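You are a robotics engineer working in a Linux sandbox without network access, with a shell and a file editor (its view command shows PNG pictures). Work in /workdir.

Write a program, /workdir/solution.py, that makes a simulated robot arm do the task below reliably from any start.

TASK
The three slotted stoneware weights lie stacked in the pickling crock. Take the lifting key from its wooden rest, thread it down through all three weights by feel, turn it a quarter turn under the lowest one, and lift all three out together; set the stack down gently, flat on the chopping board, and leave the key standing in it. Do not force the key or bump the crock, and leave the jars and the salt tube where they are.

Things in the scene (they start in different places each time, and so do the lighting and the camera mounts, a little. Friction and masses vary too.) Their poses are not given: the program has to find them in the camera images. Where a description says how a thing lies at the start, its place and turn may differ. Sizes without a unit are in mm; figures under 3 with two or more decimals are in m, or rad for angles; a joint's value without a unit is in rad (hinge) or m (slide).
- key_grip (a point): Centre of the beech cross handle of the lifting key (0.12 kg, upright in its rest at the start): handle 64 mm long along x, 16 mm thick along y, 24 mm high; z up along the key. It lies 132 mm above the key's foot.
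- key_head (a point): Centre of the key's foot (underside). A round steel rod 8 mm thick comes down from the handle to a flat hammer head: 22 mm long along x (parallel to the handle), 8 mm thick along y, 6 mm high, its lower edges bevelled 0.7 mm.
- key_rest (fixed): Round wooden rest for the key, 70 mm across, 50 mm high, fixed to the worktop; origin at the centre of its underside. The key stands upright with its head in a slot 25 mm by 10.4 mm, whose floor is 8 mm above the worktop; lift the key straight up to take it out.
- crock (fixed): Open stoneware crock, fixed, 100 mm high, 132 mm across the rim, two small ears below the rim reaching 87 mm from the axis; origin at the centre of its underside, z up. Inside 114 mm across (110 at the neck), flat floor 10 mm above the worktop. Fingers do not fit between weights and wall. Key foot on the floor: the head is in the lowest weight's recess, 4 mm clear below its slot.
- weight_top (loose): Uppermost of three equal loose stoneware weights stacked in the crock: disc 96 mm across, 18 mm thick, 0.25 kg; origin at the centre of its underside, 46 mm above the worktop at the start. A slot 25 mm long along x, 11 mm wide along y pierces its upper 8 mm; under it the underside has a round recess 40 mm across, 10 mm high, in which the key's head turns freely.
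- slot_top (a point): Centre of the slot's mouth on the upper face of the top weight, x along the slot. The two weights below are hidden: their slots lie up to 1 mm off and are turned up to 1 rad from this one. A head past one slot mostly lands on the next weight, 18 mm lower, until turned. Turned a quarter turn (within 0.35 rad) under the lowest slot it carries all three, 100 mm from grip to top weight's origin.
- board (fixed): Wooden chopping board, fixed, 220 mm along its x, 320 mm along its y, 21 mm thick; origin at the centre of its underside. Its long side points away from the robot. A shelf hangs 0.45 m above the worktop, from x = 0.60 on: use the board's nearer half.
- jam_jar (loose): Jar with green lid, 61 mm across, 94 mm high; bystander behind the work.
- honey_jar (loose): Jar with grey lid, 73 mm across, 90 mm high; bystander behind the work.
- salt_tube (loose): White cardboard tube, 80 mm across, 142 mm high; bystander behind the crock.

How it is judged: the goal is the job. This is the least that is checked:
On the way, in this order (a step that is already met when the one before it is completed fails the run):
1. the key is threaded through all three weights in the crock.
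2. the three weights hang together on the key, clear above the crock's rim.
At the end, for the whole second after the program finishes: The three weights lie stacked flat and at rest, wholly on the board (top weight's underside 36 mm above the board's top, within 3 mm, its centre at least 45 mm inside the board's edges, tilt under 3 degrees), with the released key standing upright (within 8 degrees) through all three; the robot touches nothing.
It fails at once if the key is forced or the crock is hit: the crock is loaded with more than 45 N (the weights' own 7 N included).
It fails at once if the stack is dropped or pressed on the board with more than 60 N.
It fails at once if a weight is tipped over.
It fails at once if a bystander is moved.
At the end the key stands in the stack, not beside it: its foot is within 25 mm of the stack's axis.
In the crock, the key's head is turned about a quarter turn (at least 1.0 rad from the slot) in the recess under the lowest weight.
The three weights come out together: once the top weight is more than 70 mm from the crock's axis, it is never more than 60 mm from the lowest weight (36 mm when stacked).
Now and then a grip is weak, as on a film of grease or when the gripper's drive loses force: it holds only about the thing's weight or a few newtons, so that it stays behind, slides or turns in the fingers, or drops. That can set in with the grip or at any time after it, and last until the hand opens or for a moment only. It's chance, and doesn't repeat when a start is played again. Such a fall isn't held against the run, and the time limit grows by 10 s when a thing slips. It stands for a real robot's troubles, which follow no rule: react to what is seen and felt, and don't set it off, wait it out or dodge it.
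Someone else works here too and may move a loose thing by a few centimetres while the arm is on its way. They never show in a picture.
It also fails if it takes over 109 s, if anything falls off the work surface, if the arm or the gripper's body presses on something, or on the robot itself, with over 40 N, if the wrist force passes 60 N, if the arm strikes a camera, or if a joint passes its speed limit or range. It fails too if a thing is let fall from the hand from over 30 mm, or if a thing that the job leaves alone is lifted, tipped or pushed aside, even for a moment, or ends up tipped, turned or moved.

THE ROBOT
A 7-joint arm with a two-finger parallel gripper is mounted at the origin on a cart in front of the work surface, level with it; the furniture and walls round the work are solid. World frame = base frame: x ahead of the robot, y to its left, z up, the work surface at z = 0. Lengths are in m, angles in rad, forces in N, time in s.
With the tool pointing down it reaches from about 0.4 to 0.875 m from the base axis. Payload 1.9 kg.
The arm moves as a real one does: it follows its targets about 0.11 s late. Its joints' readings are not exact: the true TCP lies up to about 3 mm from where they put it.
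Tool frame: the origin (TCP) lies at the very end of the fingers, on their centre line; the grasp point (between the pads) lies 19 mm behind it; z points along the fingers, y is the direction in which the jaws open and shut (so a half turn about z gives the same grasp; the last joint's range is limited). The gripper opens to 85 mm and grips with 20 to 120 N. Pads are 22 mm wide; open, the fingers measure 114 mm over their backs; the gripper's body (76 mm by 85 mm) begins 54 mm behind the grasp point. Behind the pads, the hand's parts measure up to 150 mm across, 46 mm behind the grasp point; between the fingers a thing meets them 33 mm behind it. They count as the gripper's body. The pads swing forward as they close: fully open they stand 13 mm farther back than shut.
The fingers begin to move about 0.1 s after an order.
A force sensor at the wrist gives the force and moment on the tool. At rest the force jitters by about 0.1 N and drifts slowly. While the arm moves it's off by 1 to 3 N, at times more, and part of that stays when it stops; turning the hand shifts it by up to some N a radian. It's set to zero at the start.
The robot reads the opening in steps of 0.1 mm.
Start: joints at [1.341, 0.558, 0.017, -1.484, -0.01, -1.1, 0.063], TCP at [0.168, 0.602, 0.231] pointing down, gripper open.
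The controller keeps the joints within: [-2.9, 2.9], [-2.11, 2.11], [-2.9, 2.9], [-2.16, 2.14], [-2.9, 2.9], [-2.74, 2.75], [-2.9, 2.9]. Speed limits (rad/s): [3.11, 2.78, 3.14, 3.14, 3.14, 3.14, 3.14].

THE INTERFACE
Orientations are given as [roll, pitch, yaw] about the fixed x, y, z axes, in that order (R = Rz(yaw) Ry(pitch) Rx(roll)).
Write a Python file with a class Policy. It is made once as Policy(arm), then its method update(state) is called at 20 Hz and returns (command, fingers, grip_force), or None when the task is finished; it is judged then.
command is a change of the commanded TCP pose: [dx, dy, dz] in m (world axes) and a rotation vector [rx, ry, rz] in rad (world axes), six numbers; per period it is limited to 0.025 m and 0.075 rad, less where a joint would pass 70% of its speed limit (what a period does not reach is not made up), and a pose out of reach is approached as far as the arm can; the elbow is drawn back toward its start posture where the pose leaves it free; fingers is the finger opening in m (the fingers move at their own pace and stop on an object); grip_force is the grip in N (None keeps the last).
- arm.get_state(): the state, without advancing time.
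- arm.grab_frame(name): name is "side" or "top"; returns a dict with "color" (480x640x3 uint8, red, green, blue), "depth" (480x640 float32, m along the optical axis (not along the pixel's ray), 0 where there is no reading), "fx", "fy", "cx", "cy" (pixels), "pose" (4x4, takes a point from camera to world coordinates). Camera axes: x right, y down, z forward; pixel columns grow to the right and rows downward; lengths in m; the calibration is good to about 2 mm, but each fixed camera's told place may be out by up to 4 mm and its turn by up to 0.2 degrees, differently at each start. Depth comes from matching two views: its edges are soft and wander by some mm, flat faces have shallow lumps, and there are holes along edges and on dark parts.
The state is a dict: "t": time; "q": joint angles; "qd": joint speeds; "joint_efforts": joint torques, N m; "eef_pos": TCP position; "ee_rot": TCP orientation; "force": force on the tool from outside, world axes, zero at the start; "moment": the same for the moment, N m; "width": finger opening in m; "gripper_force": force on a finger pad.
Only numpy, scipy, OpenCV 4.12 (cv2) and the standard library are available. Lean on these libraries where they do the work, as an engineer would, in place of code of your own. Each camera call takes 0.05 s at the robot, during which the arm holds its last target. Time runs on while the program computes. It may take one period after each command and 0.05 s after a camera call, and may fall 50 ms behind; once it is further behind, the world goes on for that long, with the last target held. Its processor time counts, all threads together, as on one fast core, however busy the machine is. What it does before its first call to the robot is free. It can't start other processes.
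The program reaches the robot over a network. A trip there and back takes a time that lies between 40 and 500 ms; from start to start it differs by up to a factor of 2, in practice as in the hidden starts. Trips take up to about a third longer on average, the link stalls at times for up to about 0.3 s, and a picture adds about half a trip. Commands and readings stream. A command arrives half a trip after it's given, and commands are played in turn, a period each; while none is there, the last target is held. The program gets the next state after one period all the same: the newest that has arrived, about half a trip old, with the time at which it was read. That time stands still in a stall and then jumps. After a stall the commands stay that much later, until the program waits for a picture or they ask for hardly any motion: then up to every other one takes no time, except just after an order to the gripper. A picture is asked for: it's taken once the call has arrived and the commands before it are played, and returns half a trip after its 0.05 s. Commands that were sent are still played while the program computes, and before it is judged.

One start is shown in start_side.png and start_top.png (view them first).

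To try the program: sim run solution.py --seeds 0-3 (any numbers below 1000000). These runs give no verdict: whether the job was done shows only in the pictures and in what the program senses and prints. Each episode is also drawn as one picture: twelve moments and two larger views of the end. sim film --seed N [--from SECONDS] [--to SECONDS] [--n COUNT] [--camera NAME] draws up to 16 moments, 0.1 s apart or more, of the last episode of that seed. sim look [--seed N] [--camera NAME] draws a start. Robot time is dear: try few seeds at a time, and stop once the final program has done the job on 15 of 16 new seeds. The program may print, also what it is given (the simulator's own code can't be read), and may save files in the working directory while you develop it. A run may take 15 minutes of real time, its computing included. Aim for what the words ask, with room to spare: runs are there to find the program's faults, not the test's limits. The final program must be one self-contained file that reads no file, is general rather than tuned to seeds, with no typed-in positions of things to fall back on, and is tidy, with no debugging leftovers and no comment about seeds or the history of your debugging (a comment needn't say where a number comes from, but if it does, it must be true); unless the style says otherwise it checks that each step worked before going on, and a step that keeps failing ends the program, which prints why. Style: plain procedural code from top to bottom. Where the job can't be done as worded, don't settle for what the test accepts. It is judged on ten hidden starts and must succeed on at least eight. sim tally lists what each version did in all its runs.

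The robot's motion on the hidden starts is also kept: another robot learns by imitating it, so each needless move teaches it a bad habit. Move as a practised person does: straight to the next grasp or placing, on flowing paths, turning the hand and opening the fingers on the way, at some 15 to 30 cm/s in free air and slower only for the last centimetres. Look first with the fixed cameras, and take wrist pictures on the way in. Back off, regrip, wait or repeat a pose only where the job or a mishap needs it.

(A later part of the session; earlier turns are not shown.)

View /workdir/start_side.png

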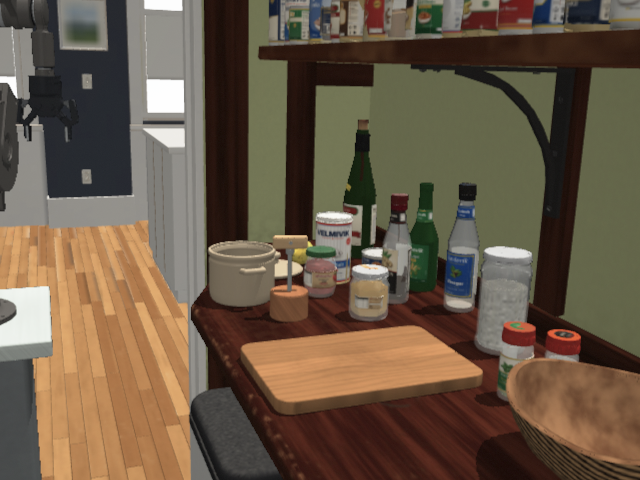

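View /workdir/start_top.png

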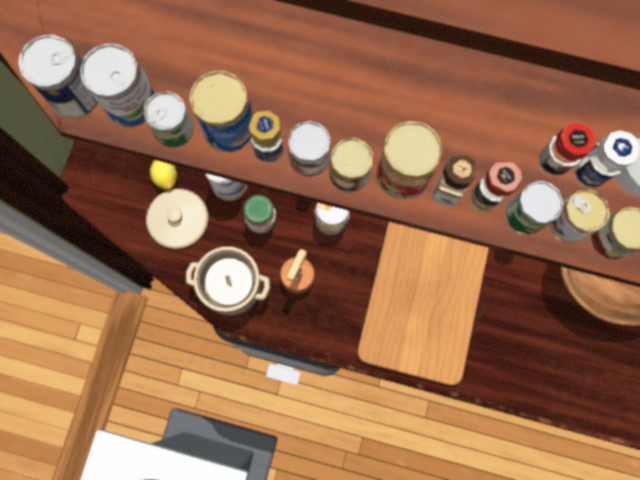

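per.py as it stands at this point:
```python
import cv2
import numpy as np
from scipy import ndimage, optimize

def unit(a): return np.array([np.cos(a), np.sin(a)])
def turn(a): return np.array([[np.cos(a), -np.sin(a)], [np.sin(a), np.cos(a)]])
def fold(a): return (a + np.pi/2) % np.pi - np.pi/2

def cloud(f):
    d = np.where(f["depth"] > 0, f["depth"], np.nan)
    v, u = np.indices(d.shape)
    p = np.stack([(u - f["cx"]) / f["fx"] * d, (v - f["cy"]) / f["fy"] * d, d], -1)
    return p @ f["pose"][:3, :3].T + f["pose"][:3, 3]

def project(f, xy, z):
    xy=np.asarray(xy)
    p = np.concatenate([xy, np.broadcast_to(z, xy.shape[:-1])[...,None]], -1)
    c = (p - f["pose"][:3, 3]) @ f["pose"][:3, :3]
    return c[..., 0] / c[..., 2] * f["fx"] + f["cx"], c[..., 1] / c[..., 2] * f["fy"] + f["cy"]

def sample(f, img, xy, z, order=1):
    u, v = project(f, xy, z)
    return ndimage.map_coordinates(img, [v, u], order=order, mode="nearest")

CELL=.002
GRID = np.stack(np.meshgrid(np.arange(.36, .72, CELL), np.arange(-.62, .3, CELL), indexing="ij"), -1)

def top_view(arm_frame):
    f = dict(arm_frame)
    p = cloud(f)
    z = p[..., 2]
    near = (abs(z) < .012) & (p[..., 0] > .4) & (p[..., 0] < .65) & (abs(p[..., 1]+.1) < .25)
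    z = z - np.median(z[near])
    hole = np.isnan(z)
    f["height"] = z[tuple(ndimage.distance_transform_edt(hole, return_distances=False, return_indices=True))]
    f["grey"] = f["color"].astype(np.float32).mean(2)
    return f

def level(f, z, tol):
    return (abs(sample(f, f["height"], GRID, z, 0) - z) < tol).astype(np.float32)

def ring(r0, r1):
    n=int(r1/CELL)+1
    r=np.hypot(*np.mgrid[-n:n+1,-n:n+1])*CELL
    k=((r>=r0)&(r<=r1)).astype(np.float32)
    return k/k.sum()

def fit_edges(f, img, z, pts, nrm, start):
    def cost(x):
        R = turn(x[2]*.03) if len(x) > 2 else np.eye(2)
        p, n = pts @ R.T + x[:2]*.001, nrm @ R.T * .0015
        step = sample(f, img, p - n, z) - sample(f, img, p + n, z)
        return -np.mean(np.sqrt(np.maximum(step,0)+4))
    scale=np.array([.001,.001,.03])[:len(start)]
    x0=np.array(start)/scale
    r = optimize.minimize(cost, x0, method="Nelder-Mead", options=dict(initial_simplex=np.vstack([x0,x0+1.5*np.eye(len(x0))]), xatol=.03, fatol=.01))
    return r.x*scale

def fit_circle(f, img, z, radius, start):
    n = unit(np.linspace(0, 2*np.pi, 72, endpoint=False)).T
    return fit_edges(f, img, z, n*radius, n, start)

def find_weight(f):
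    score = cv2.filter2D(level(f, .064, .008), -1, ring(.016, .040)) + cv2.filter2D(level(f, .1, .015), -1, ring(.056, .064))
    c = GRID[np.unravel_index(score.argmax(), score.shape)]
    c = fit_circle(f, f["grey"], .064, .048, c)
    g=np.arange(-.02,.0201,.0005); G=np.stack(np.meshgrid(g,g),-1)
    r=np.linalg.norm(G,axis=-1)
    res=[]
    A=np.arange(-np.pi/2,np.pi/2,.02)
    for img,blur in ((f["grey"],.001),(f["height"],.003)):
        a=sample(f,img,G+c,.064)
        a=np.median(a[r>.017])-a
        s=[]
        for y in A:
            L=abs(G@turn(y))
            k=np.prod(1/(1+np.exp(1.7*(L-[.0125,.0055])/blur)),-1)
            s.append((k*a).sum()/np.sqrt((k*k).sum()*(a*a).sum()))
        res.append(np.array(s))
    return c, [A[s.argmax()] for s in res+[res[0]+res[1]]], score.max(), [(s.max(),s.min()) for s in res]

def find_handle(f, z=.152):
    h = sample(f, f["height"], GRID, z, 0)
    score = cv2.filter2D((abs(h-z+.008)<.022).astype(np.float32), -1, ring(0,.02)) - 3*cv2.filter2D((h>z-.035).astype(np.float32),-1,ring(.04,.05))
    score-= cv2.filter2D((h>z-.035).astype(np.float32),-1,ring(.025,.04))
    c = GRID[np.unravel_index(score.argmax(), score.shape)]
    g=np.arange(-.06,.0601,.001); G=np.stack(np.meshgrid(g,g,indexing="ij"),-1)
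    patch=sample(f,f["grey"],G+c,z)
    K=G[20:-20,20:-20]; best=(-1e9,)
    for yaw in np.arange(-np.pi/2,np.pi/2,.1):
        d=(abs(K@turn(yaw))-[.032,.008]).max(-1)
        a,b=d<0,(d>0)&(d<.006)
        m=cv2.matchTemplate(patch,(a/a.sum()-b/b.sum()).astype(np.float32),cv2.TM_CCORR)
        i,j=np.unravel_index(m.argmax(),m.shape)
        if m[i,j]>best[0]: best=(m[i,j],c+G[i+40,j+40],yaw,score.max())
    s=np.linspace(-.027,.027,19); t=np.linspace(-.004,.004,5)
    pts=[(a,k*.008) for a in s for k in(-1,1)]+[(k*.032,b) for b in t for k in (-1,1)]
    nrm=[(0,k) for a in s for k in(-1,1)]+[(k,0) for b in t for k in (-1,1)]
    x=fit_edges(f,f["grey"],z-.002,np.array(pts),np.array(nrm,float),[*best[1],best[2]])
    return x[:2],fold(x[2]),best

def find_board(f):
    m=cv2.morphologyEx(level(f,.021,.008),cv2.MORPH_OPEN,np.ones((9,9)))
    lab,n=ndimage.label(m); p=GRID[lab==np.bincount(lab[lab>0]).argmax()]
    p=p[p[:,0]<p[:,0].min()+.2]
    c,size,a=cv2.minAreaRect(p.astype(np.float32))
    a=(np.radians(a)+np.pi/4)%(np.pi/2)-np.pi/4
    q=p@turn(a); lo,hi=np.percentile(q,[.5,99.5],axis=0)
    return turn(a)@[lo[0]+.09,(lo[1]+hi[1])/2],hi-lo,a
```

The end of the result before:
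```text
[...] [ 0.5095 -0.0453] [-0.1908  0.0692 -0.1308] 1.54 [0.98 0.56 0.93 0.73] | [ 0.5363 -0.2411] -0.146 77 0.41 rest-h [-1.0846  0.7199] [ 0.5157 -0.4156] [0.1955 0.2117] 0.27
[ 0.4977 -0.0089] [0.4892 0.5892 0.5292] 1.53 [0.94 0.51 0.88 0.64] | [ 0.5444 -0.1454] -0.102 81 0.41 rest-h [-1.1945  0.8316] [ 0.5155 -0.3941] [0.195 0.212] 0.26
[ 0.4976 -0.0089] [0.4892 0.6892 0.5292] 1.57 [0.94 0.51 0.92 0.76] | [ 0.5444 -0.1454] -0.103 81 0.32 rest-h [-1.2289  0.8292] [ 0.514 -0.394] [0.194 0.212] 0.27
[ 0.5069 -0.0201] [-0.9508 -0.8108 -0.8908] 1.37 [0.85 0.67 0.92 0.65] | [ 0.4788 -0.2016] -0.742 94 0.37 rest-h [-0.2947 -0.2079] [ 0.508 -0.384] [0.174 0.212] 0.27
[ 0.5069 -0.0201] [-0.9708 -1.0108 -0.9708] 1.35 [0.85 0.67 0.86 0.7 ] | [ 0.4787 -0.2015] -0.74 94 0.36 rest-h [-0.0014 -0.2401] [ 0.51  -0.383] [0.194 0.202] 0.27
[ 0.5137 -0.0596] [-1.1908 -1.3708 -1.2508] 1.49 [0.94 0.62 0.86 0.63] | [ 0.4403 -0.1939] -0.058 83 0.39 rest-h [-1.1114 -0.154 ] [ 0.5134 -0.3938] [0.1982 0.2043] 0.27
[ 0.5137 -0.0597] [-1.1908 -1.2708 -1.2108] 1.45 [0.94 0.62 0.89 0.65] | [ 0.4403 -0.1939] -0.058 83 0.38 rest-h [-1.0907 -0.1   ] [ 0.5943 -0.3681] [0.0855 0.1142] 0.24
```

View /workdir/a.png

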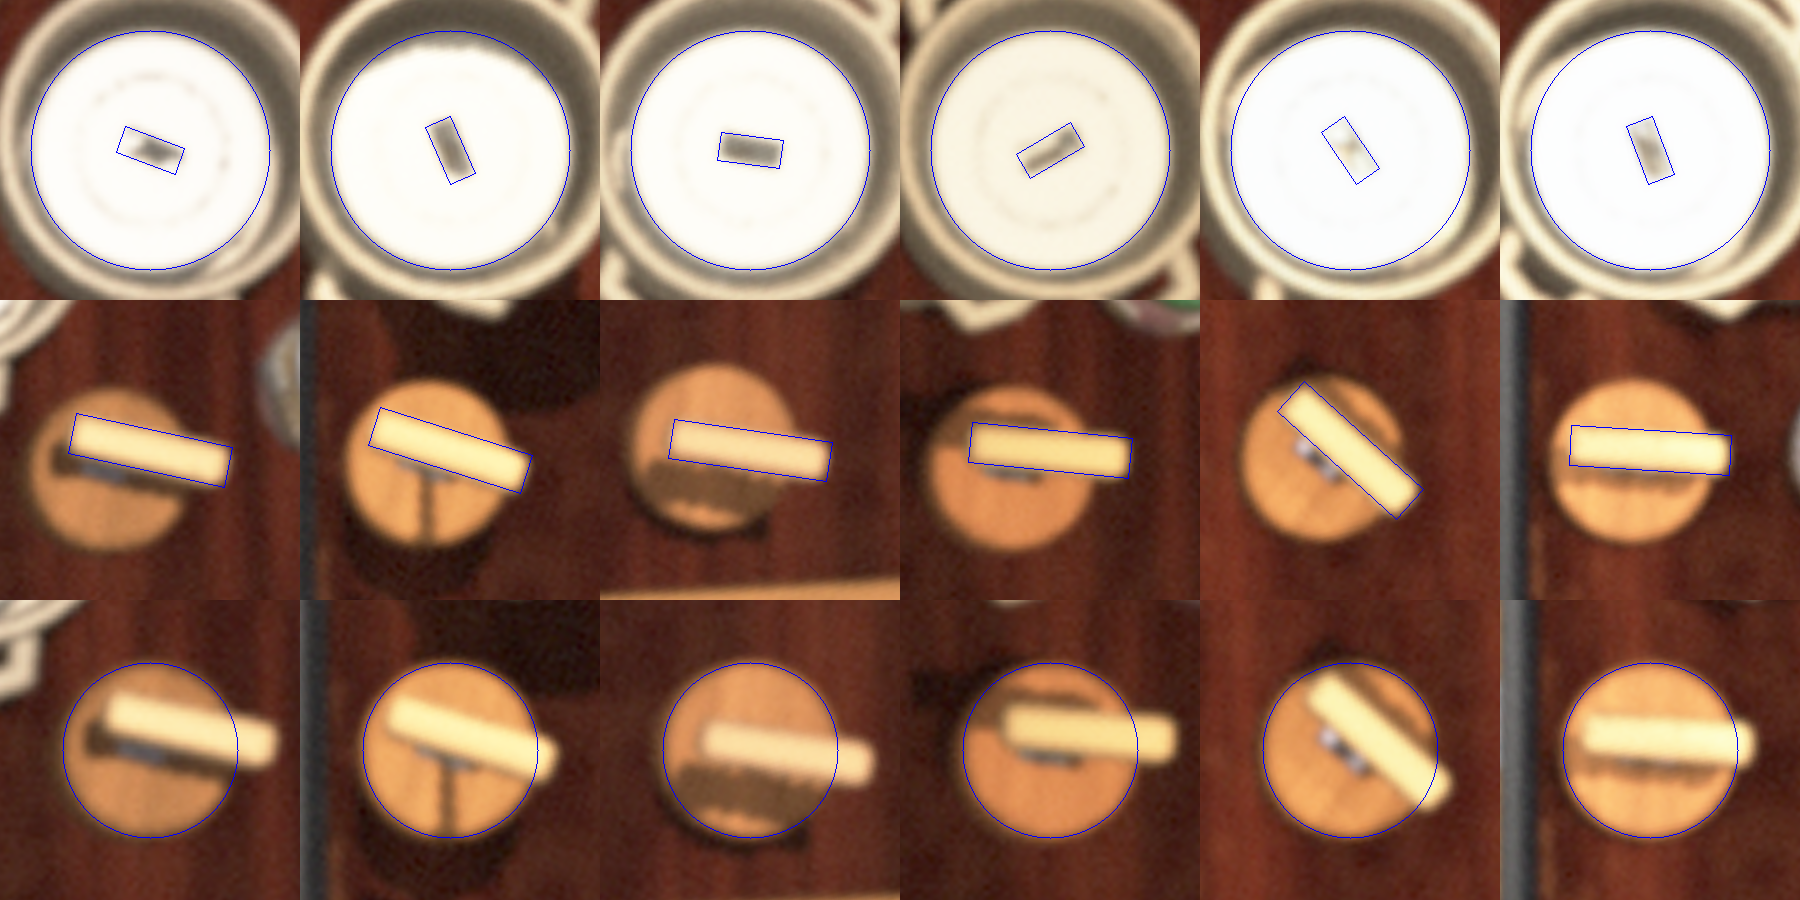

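```bash
cd /workdir; sed -i 's/m=cv2.morphologyEx(level(f,.021,.008),cv2.MORPH_OPEN,np.ones((9,9)))/m=cv2.morphologyEx((cv2.blur(level(f,.021,.009),(5,5))>.5).astype("u1"),cv2.MORPH_OPEN,np.ones((9,9)))/' per.py
cat per.py > exp1.py; cat >> exp1.py <<'E'
import pickle,time
from scipy.spatial.transform import Rotation as Rot
class Policy:
    def __init__(s,arm):
        s.arm=arm; s.log=[]; s.pics={}; s.g=s.run(); s.w=.085; s.F=40; s.tag=''
    def update(s,st):
        s.st=st
        try: d=next(s.g)
        except StopIteration:
            n='/workdir/data/e%d.pkl'%(time.time()*1000%1e6); print(n); pickle.dump((s.log,s.pics),open(n,'wb')); return None
        s.log.append((s.tag,st,s.c.copy())); return d,s.w,s.F
    def go(s,p,T):
        a=s.c.copy(); p=np.array(p,float); n=int(T*20)
        for i in range(1,n+1):
            u=i/n; u=u*u*(3-2*u); q=a+(p-a)*u; d=q-s.c; s.c=q
            yield [*d[:3],0,0,d[3]]
    def wait(s,T): yield from s.go(s.c,T)
    def pic(s,n):
        s.pics[n]=({k:s.arm.grab_frame(k) for k in('side','top')},s.arm.get_state())
    def run(s):
        s.c=np.r_[s.st['eef_pos'],s.st['ee_rot'][2]]
        s.pic('start'); f=top_view(s.pics['start'][0]['top']); w,ys,_,_=find_weight(f); h,hy,_=find_handle(f); print(w,ys,h,hy)
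        s.tag='move'
        yield from s.go([.42,.15,.23,.3],2); s.w=.045
        yield from s.go([*h,.19,hy],2); yield from s.wait(.6); s.pic('pre')
        yield from s.go([*h,.123,hy],1); yield from s.wait(.6); s.pic('open')
        s.tag='close'; s.w=0; yield from s.wait(1.5); s.pic('grip')
        s.tag='side'; c=s.c.copy(); n=np.r_[unit(hy+np.pi/2),0,0]
        for k in (.003,-.003,0): yield from s.go(c+n*k,1.2)
        s.tag='lift'; yield from s.go([*h,.24,hy],1.5); yield from s.wait(.6)
        s.tag='turn'
        for i,a in enumerate((0,1.2,2.4,-.74,-1.5)):
            yield from s.go([*w,.24,a],3 if i==3 else 1.5); yield from s.wait(.6); s.pic('y%d'%i)
        s.tag='down'; p=w+unit(ys[2]+np.pi/2)*.018
        yield from s.go([*p,.186,ys[2]],2.5); yield from s.wait(.6); f0=s.st['force'][2]
        s.tag='touch'
        while s.st['force'][2]-f0<6 and s.c[2]>.165: yield from s.go(s.c+[0,0,-.0002,0],.05)
        s.tag='hold'; yield from s.wait(1); s.pic('touch')
        s.tag='slide'; yield from s.go([*(w+unit(ys[2]+np.pi/2)*.010),s.c[2],ys[2]],1.5)
        yield from s.go([*(w-unit(ys[2]+np.pi/2)*.005),s.c[2],ys[2]],3)
        yield from s.wait(1)
E
sim run exp1.py --seeds 1
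```

```text
seed 1: stopped at 4.83 s: the arm or the gripper's body pressed on something with over 40 N (arm wrist1 on right_shelves_c0) (4.83 s, 0.26 s of it while the program computed)
  peaks (forces smoothed over 0.04 s; joint_speed as a share of its limit): {'wrist_N': 1.2, 'joint_speed': 0.18}
  printed:
    [ 0.49768853 -0.00894434] [np.float64(0.48920367320510527), np.float64(0.8092036732051056), np.float64(0.6092036732051054)] [ 0.54444714 -0.14537565] -0.10217108052413382
seed 1 drawn, picture: /workdir/pics/film_7_1.png
1 run
```

View /workdir/pics/film_7_1.png

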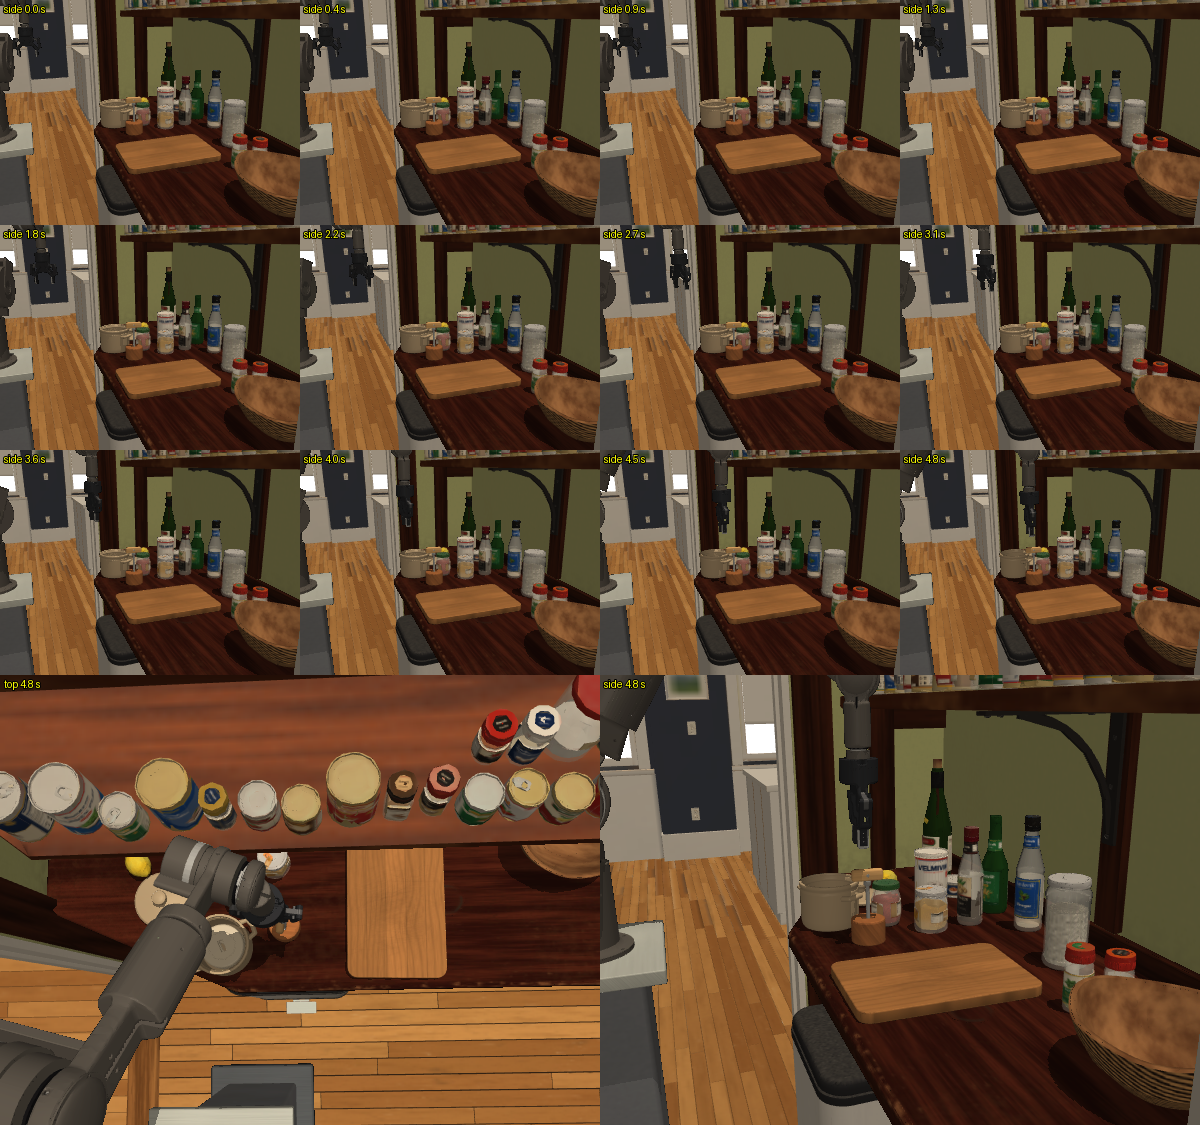

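```bash
cd /workdir; python3 - <<'E'
s=open('exp1.py').read()
s=s.replace("""        yield from s.go([.42,.15,.23,.3],2); s.w=.045
""","""        def rot(v,T):
            for i in range(int(T*20)): yield [0,0,0,*(np.array(v)/int(T*20))]
        yield from s.go([.42,.15,.25,.3],2); s.w=.045
        for v in ([.3,0,0],[-.6,0,0],[.3,0,0],[0,-.3,0],[0,.3,0]): yield from rot(v,.7)
        yield from s.go([.43,-.33,.2,.3],2); yield from s.wait(.6); s.pic('board')
""").replace("s.log.append((s.tag,st,s.c.copy()));","s.log.append((s.tag,st,s.c.copy()));")
open('exp1.py','w').write(s)
E
sim run exp1.py --seeds 4
```

```text
seed 4: ran (52.8 s, 0.15 s of it while the program computed)
  peaks (forces smoothed over 0.04 s; joint_speed as a share of its limit): {'wrist_N': 54.23, 'joint_speed': 0.42}
  printed:
    [ 0.51373162 -0.0596537 ] [np.float64(-1.1907963267948962), np.float64(-1.4107963267948964), np.float64(-1.2707963267948963)] [ 0.44041052 -0.19399841] -0.06082463648103675
    /workdir/data/e458126.pkl
seed 4 drawn, picture: /workdir/pics/film_8_4.png
1 run
```

```bash
cd /workdir; cat > plot.py <<'E'
import numpy as np, cv2
def plot(t,series,fn='a.png',tags=None,W=1800,H=190):
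    t=np.asarray(t); rows=[]
    X=lambda a:(70+(a-t[0])/(t[-1]-t[0])*(W-80))
    for name,Y in series:
        Y=np.asarray(Y,float).reshape(len(t),-1); im=np.full((H,W,3),255,'u1'); lo,hi=Y.min(),Y.max()+1e-9
        for v in np.linspace(lo,hi,5):
            y=int(H-10-(v-lo)/(hi-lo)*(H-20)); cv2.line(im,(70,y),(W,y),(220,)*3); cv2.putText(im,'%.2f'%v,(0,y+4),0,.42,(0,0,0))
        for s in np.arange(np.ceil(t[0]),t[-1]): cv2.line(im,(int(X(s)),0),(int(X(s)),H),(230,)*3); cv2.putText(im,'%d'%s,(int(X(s)),H-1),0,.35,(0,0,0))
        for k in range(Y.shape[1]):
            cv2.polylines(im,[np.c_[X(t),H-10-(Y[:,k]-lo)/(hi-lo)*(H-20)].astype('i4')],0,[(0,0,255),(0,160,0),(255,0,0),(0,0,0),(200,0,200),(0,180,180)][k],1,cv2.LINE_AA)
        cv2.putText(im,name,(80,14),0,.5,(0,0,0))
        if tags is not None and not rows:
            for i in range(len(t)):
                if i==0 or tags[i]!=tags[i-1]: cv2.putText(im,'|'+tags[i],(int(X(t[i])),30+i%5*12),0,.42,(120,0,120))
        rows.append(im)
    cv2.imwrite(fn,np.vstack(rows))
E
cat > v5.py <<'E'
import pickle,sys
from plot import *
log,pics=pickle.load(open('data/e458126.pkl','rb'))
g=lambda k:np.array([l[1][k] for l in log]); t=g('t'); c=np.array([l[2] for l in log]); tags=[l[0] for l in log]; p=g('eef_pos')
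plot(t,[('F',np.clip(g('force'),-15,15)),('M',np.clip(g('moment'),-2,2)),('err mm',np.clip((p-c[:,:3])*1000,-4,4)),('z',np.c_[p[:,2],c[:,2]]*1000),('w',np.c_[g('width')*1000,g('gripper_force')]),('yaw',c[:,3]),('F',g('force'))],tags=tags)
np.set_printoptions(precision=2,suppress=True,linewidth=150)
for i in range(len(t)):
    if tags[i] in('touch','hold') and i>0 and g('force')[min(i+5,len(t)-1),2]>1: print(tags[i],round(t[i],2),c[i,2]*1000,p[i]*1000,log[i][1]['force'])
from per import *
ims=[]
for k,(fr,st) in pics.items():
    if k in('start','board'):continue
    f=fr['side']; u,v=project(f,st['eef_pos'][:2],st['eef_pos'][2]); u,v=int(u),int(v)
    ims.append(cv2.resize(f['color'][max(v-100,0):v+80,u-45:u+45,::-1],(360,720),interpolation=cv2.INTER_CUBIC))
ims.append(ims[0]*0)
cv2.imwrite('b.png',np.vstack([np.hstack(ims[:5]),np.hstack(ims[5:10])]))
cv2.imwrite('c.png',np.vstack([np.hstack([pics[k][0]['top']['color'][...,::-1] for k in ks]) for ks in (('board','pre','grip'),('y0','y1','touch'))]))
E
python3 v5.py
```

View /workdir/a.png

View /workdir/b.png

View /workdir/c.png

```text
touch 43.85 177.79999999999976 [531.37 -54.02 181.68] [ 1.28  1.06 -1.53]
touch 43.9 177.59999999999977 [531.38 -54.01 181.56] [ 1.29  0.91 -1.55]
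touch 43.94 177.39999999999975 [531.4  -54.02 181.39] [ 1.35  1.15 -1.33]
touch 44.0 177.19999999999973 [531.35 -54.03 180.89] [ 1.47  1.07 -1.36]
touch 44.05 176.99999999999974 [531.26 -54.02 180.38] [ 1.53  1.59 -1.44]
hold 44.1 176.99999999999974 [531.28 -54.07 180.  ] [1.32 1.5  5.28]
hold 44.15 176.99999999999974 [531.38 -54.19 179.88] [ 0.94  1.72 11.11]
hold 44.2 176.99999999999974 [531.47 -54.22 179.87] [ 0.35  1.71 12.11]
hold 44.25 176.99999999999974 [531.56 -54.24 179.85] [-0.18  1.98 12.6 ]
hold 44.3 176.99999999999974 [531.65 -54.24 179.84] [-0.71  2.2  13.65]
hold 44.35 176.99999999999974 [531.74 -54.26 179.82] [-1.09  2.34 14.75]
hold 44.4 176.99999999999974 [531.84 -54.27 179.81] [-1.53  2.43 15.52]
hold 44.45 176.99999999999974 [531.91 -54.29 179.8 ] [-1.74  2.41 16.39]
hold 44.5 176.99999999999974 [531.96 -54.31 179.79] [-1.91  2.47 17.06]
hold 44.54 176.99999999999974 [531.99 -54.32 179.78] [-2.11  2.51 17.85]
hold 44.6 176.99999999999974 [532.03 -54.32 179.77] [-2.04  2.54 18.76]
hold 44.65 176.99999999999974 [532.07 -54.33 179.76] [-2.1   2.58 19.39]
hold 44.7 176.99999999999974 [532.11 -54.34 179.76] [-2.34  2.67 19.94]
hold 44.75 176.99999999999974 [532.14 -54.35 179.73] [-2.43  2.77 20.7 ]
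hold 44.8 176.99999999999974 [532.18 -54.35 179.73] [-2.53  2.76 21.16]
hold 44.85 176.99999999999974 [532.2  -54.37 179.72] [-2.75  2.85 21.76]
hold 44.89 176.99999999999974 [532.23 -54.38 179.7 ] [-2.76  2.89 22.38]
hold 44.95 176.99999999999974 [532.27 -54.38 179.7 ] [-3.01  3.03 22.89]
hold 45.0 176.99999999999974 [532.31 -54.39 179.69] [-3.13  2.99 23.52]
hold 45.04 176.99999999999974 [532.33 -54.39 179.68] [-3.19  3.06 24.05]
```

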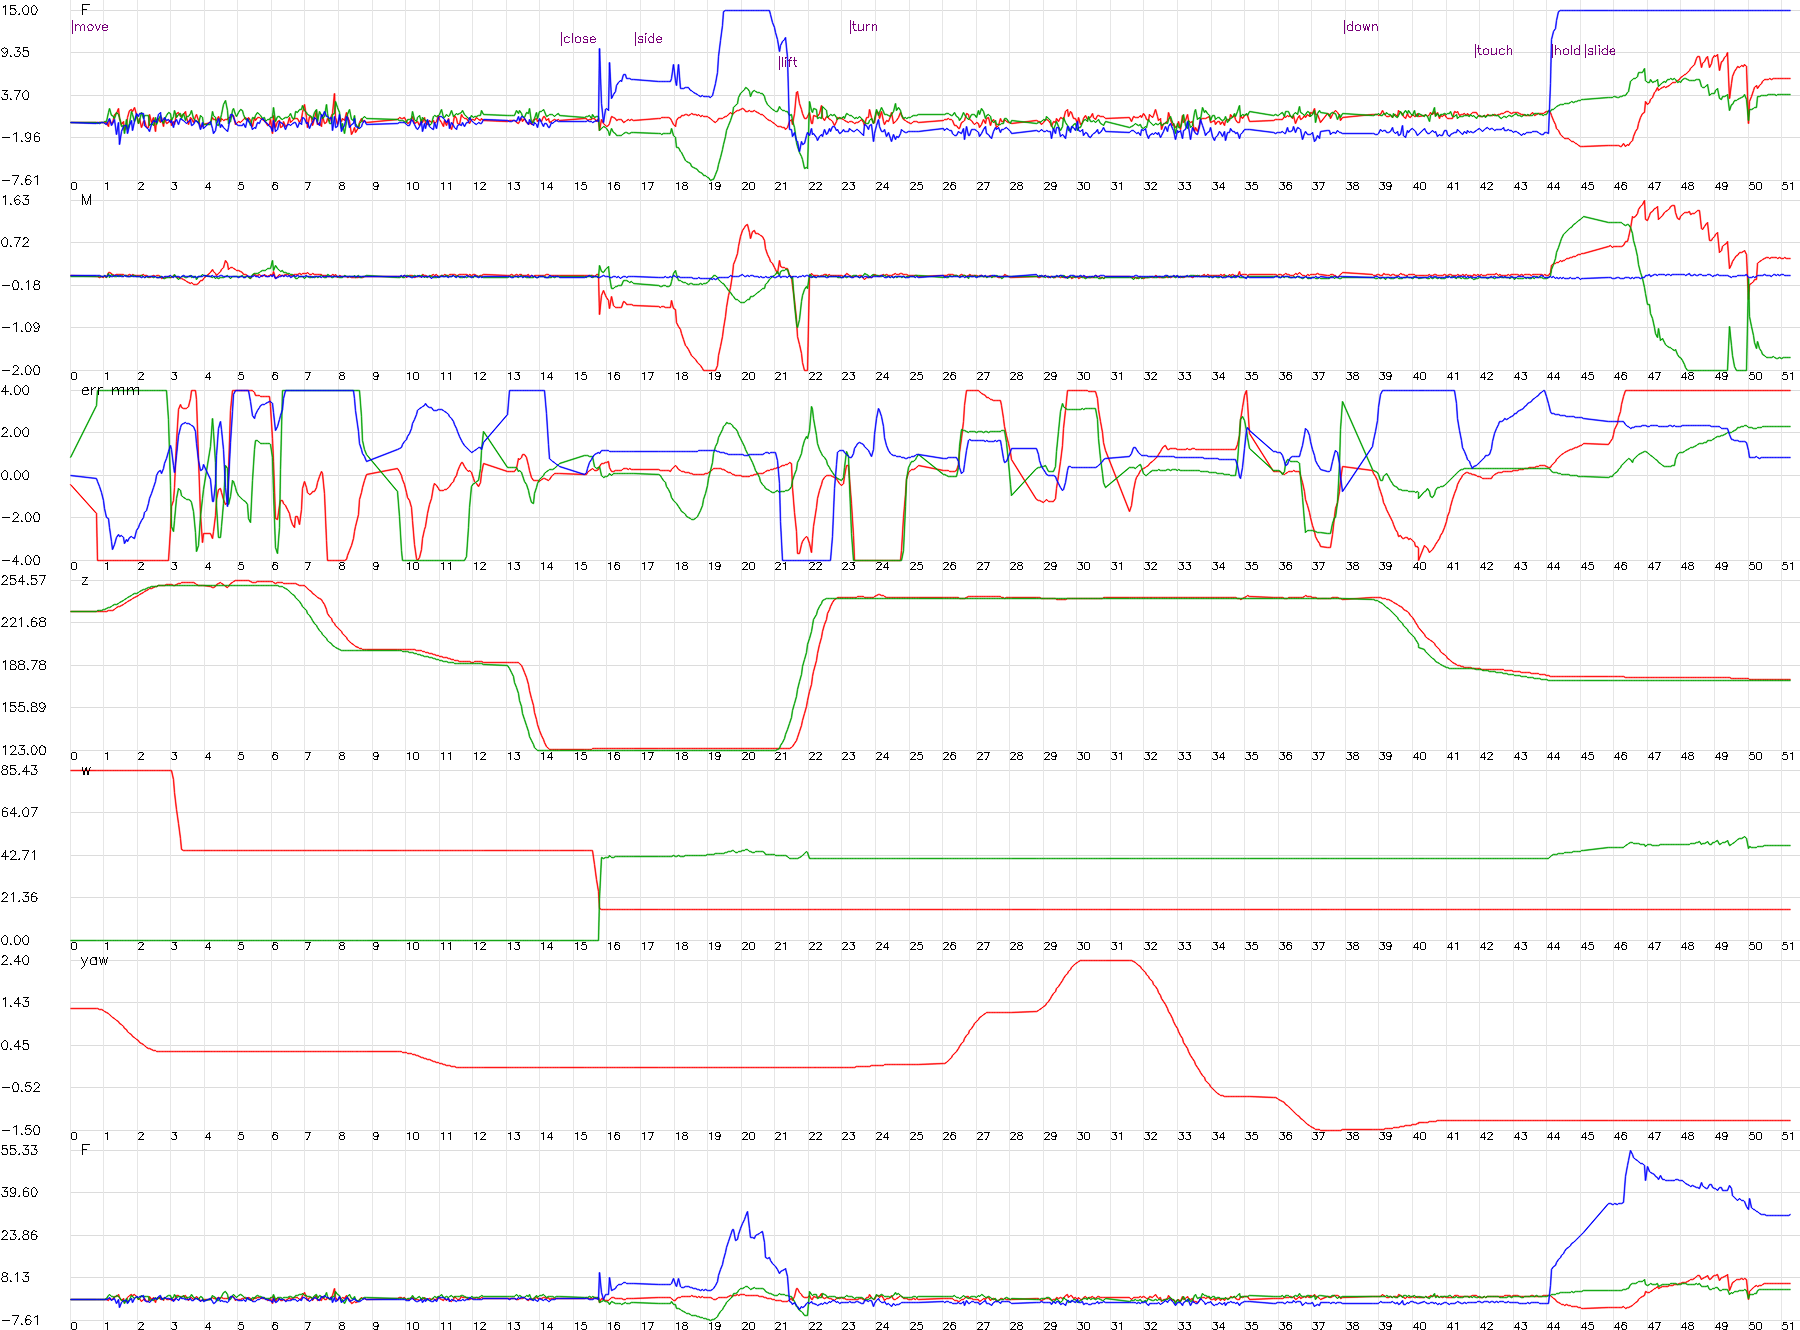

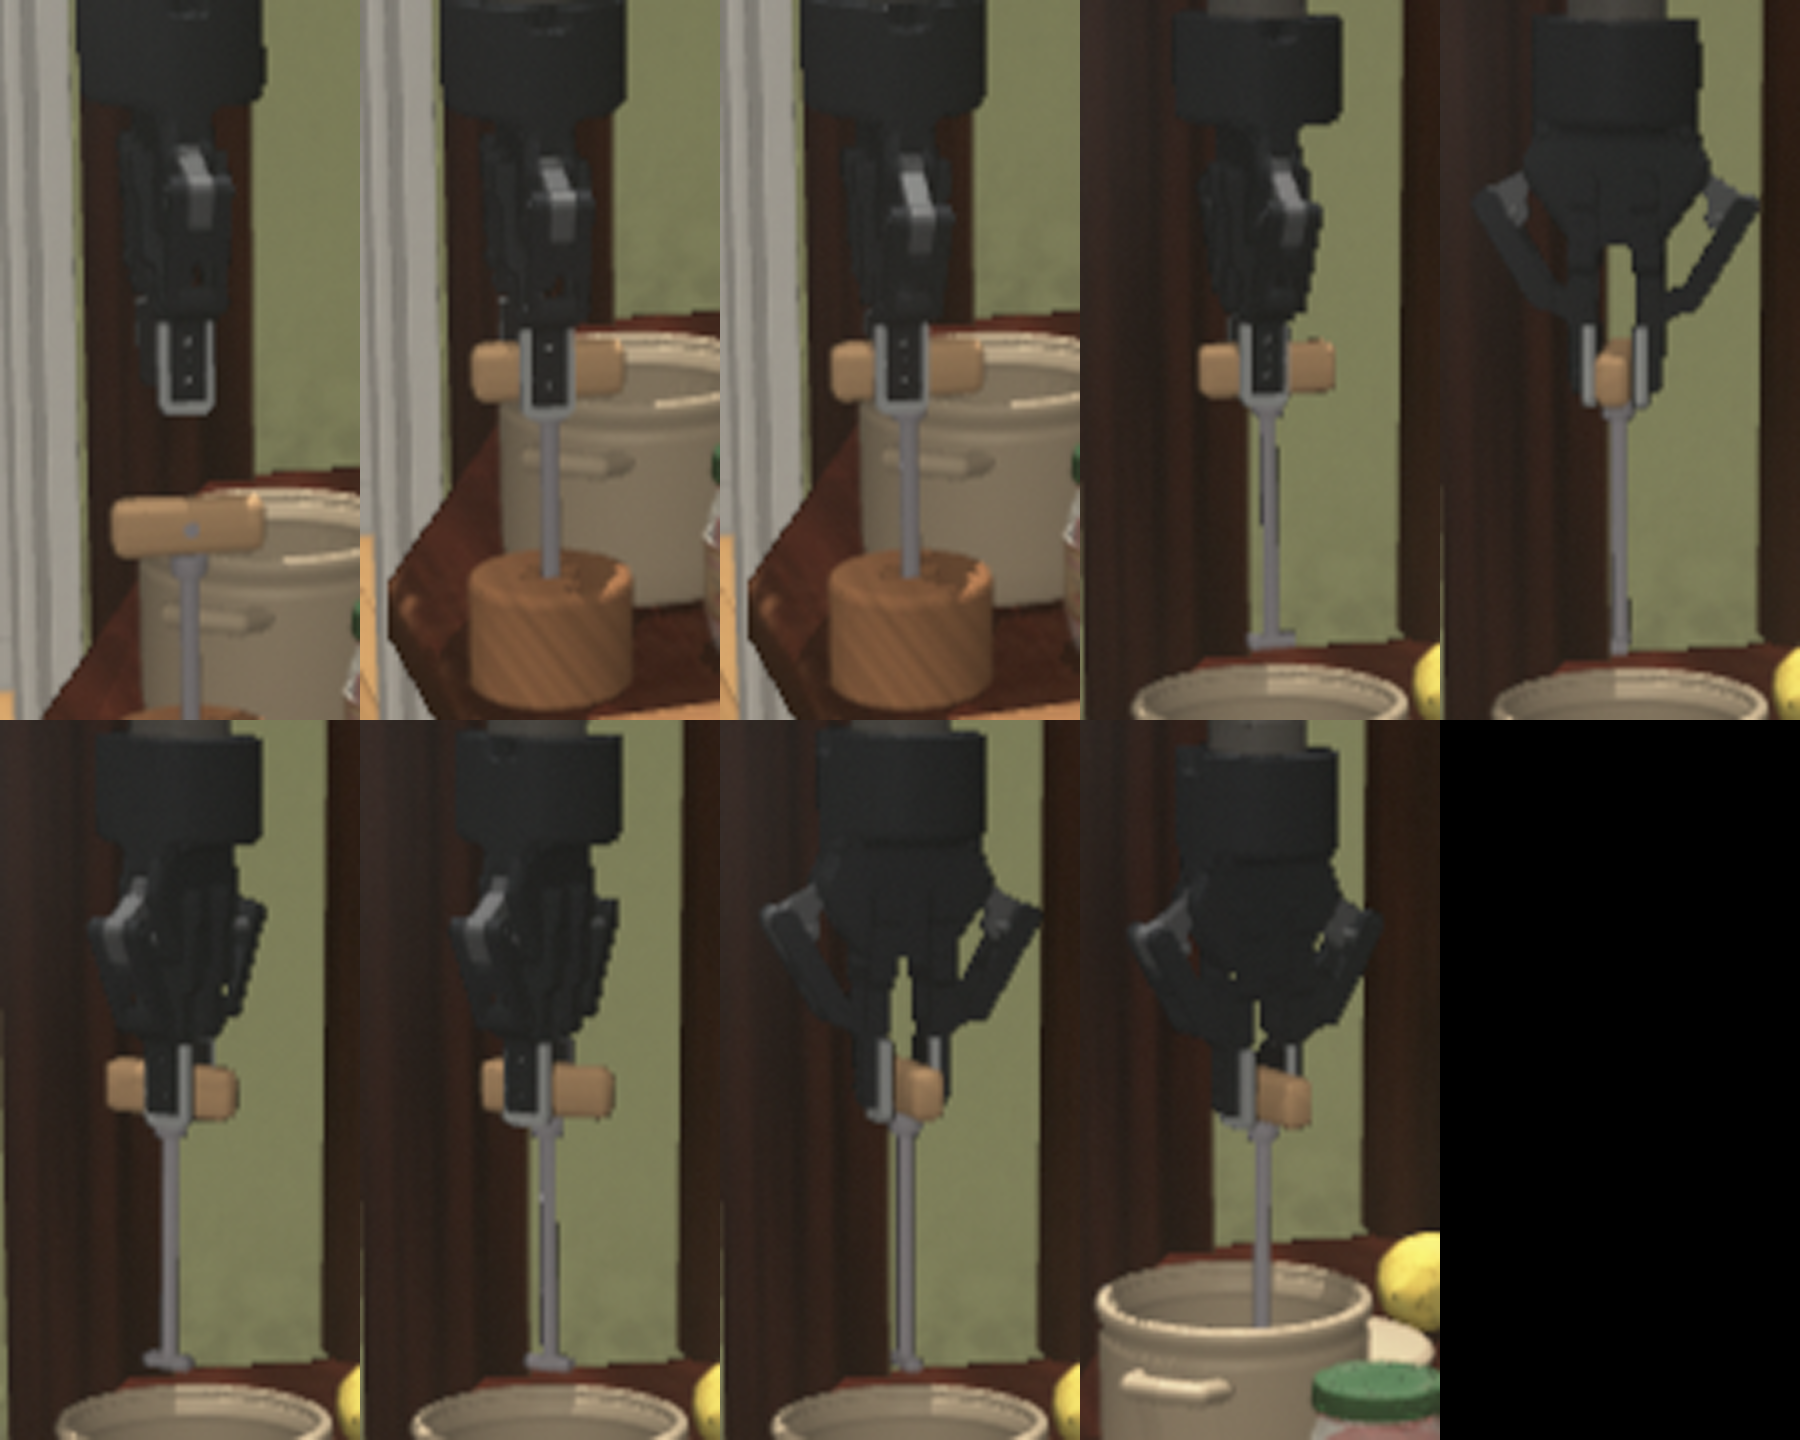

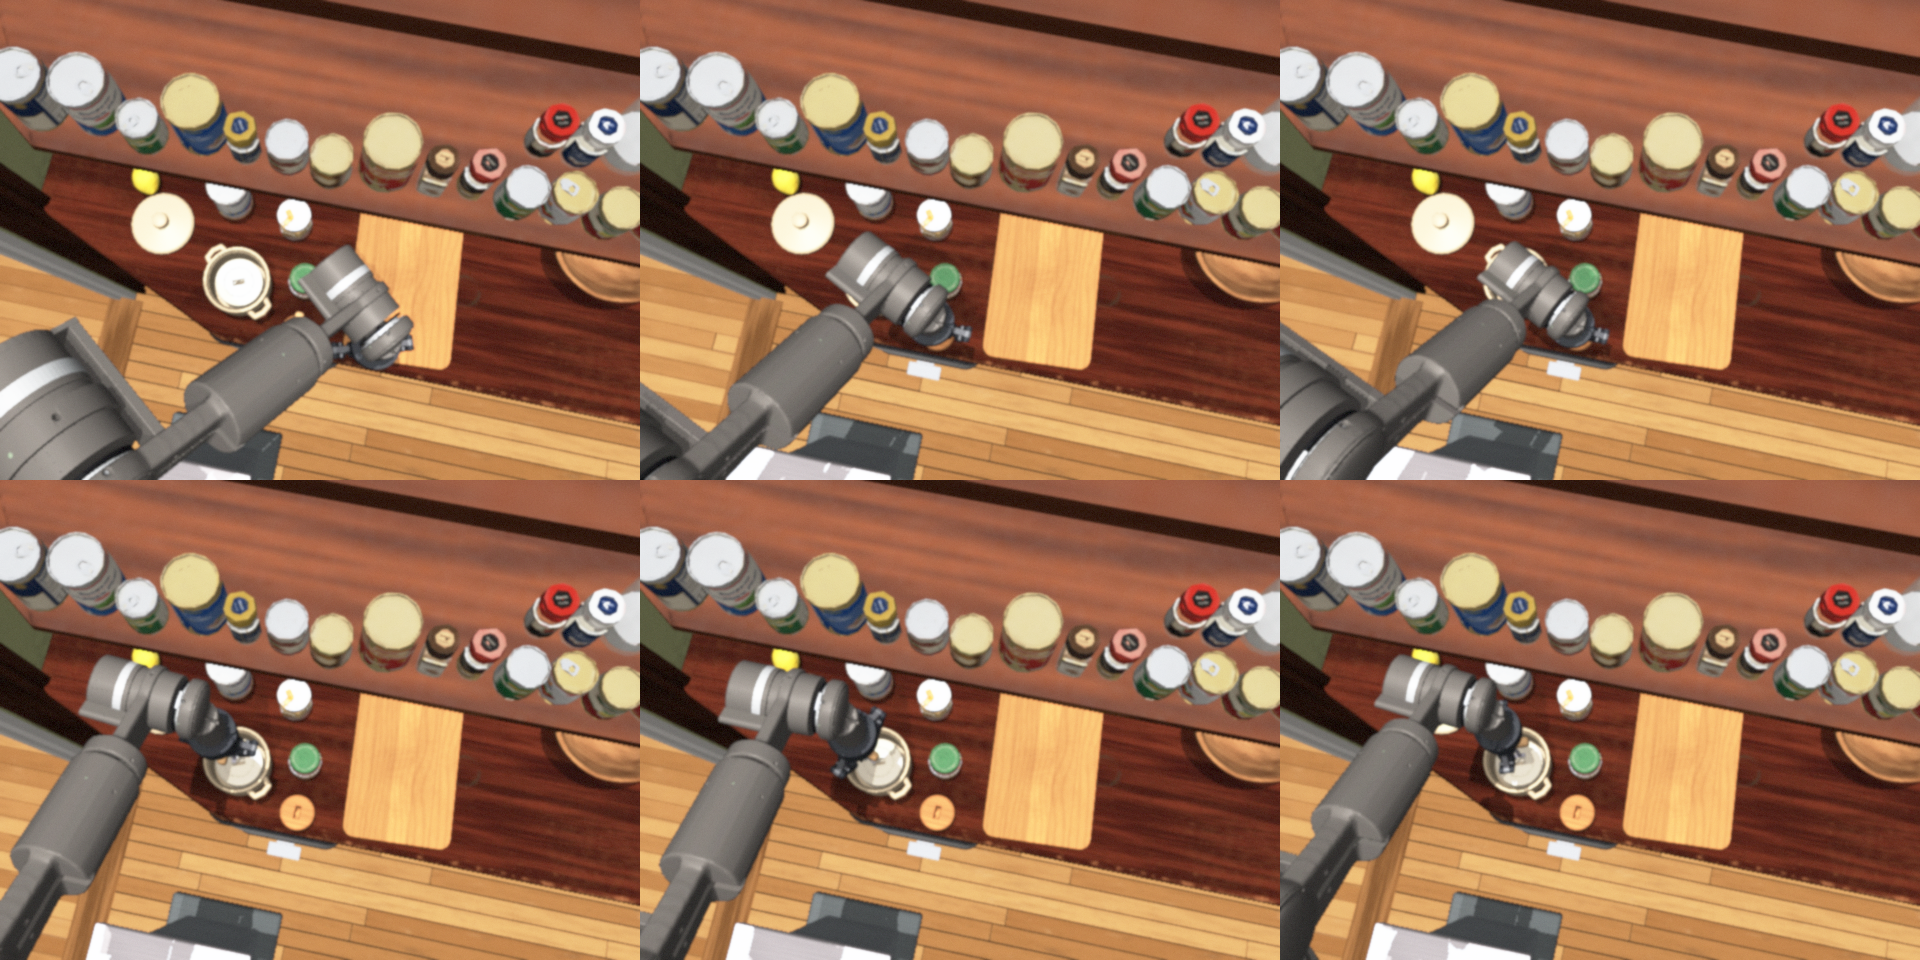

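```bash
cd /workdir; cat > kin.py <<'E'
import pickle,numpy as np
from scipy.spatial.transform import Rotation as Rot
from scipy.optimize import least_squares
np.set_printoptions(precision=4,suppress=True,linewidth=150)
log,pics=pickle.load(open('data/e458126.pkl','rb'))
g=lambda k:np.array([l[1][k] for l in log]); q=g('q'); p=g('eef_pos'); R=Rot.from_euler('xyz',g('ee_rot'))
def frames(q,sg):
    Rs=[Rot.identity(len(q))]
    for i,ax in enumerate('zyzyzyz'): Rs.append(Rs[-1]*Rot.from_euler(ax,sg[i]*q[:,i:i+1]))
    return Rs
if __name__=='__main__':
  import itertools
  res=[]
  for sg in itertools.product((1,-1),repeat=7):
    E=frames(q[::10],sg)[-1].inv()*R[::10]; res.append(((E*E.mean().inv()).magnitude().std()+(E*E.mean().inv()).magnitude().mean(),sg,E.mean().as_euler('xyz')))
  res.sort(key=lambda r:r[0]); print(*res[:4],sep='\n')
  for r in res[:2]:
    Rs=[x.as_matrix() for x in frames(q,r[1])]
    A=np.concatenate([Rs[0][:,:,2:],Rs[1][:,:,:2],Rs[2][:,:,[0,2]],Rs[3][:,:,:2],Rs[4][:,:,[0,2]],Rs[5][:,:,:2],Rs[6][:,:,[0,2]],Rs[7][:,:,:2]],2).reshape(-1,15)
    x,*_=np.linalg.lstsq(A,p.ravel(),rcond=None); print(x,np.std(A@x-p.ravel()))
  for k,(fr,st) in pics.items(): print(k,st['q'],st['eef_pos'],st['ee_rot'])
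E
python3 kin.py
```

```text
(np.float64(7.105527480661614e-16), (1, 1, 1, -1, 1, -1, 1), array([-0.    ,  0.    ,  3.1416]))
(np.float64(0.1333120634003122), (1, -1, 1, 1, 1, 1, 1), array([-0.0019,  0.0107,  3.1416]))
(np.float64(0.2262424723742597), (1, -1, 1, 1, -1, 1, 1), array([-0.0953,  0.0341, -3.0479]))
(np.float64(0.24015422409124282), (1, 1, 1, -1, -1, -1, 1), array([ 0.0929, -0.0215, -3.047 ]))
[ 0.3014 -0.      0.09    0.      0.5098 -0.     -0.0698 -0.      0.3957  0.     -0.054  -0.      0.3224 -0.      0.    ] 3.729533726071027e-16
[ 0.1552  0.8448  0.0442 -0.7868 -0.3452  0.3873  0.0638  0.2286  0.0661  0.15   -0.1429 -0.1795 -0.2727  0.0034 -0.0008] 0.007289371366204953
start [ 1.3412  0.5589  0.0174 -1.4848 -0.0102 -1.0996  0.0626] [0.1682 0.6016 0.2304] [-3.1416  0.0016  1.298 ]
board [-0.4512  0.502  -0.2013 -1.7054  0.1191 -0.946  -0.9982] [ 0.4305 -0.3298  0.2012] [ 3.1416 -0.0003  0.3001]
pre [-0.1946  0.4169 -0.198  -1.88    0.1063 -0.8546 -0.3845] [ 0.4406 -0.1936  0.191 ] [-3.1413 -0.0003 -0.0613]
open [-0.2274  0.5131 -0.158  -1.9485  0.1239 -0.6905 -0.3983] [ 0.4404 -0.1931  0.123 ] [-3.1398  0.0009 -0.0628]
grip [-0.2343  0.5087 -0.1487 -1.9509  0.1134 -0.6893 -0.3912] [ 0.4407 -0.1939  0.1241] [ 3.1412 -0.0004 -0.0608]
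y0 [-0.0092  0.3793 -0.0536 -1.7613  0.022  -1.0019 -0.0714] [ 0.514  -0.0596  0.2408] [3.1403 0.0004 0.0006]
y1 [-0.1159  0.3486  0.0877 -1.7971 -0.0365 -0.9976 -1.2142] [ 0.5126 -0.0594  0.2414] [3.1416 0.0008 1.2006]
y2 [-0.1626  0.3385  0.1486 -1.8129 -0.0596 -0.9955 -2.3904] [ 0.512  -0.0593  0.2409] [-3.1403 -0.0003  2.4006]
y3 [ 0.2028  0.4592 -0.3561 -1.6908  0.1821 -1.0239  0.4964] [ 0.5139 -0.0595  0.2411] [-3.1413 -0.0001 -0.7109]
y4 [ 0.1802  0.4485 -0.3217 -1.6983  0.1618 -1.0206  1.2741] [ 0.5141 -0.0594  0.2412] [-3.1413  0.0001 -1.4708]
touch [ 0.0184  0.4861 -0.079  -1.7798  0.0465 -0.876   1.1597] [ 0.5323 -0.0545  0.1795] [-3.1407 -0.0016 -1.2409]
```

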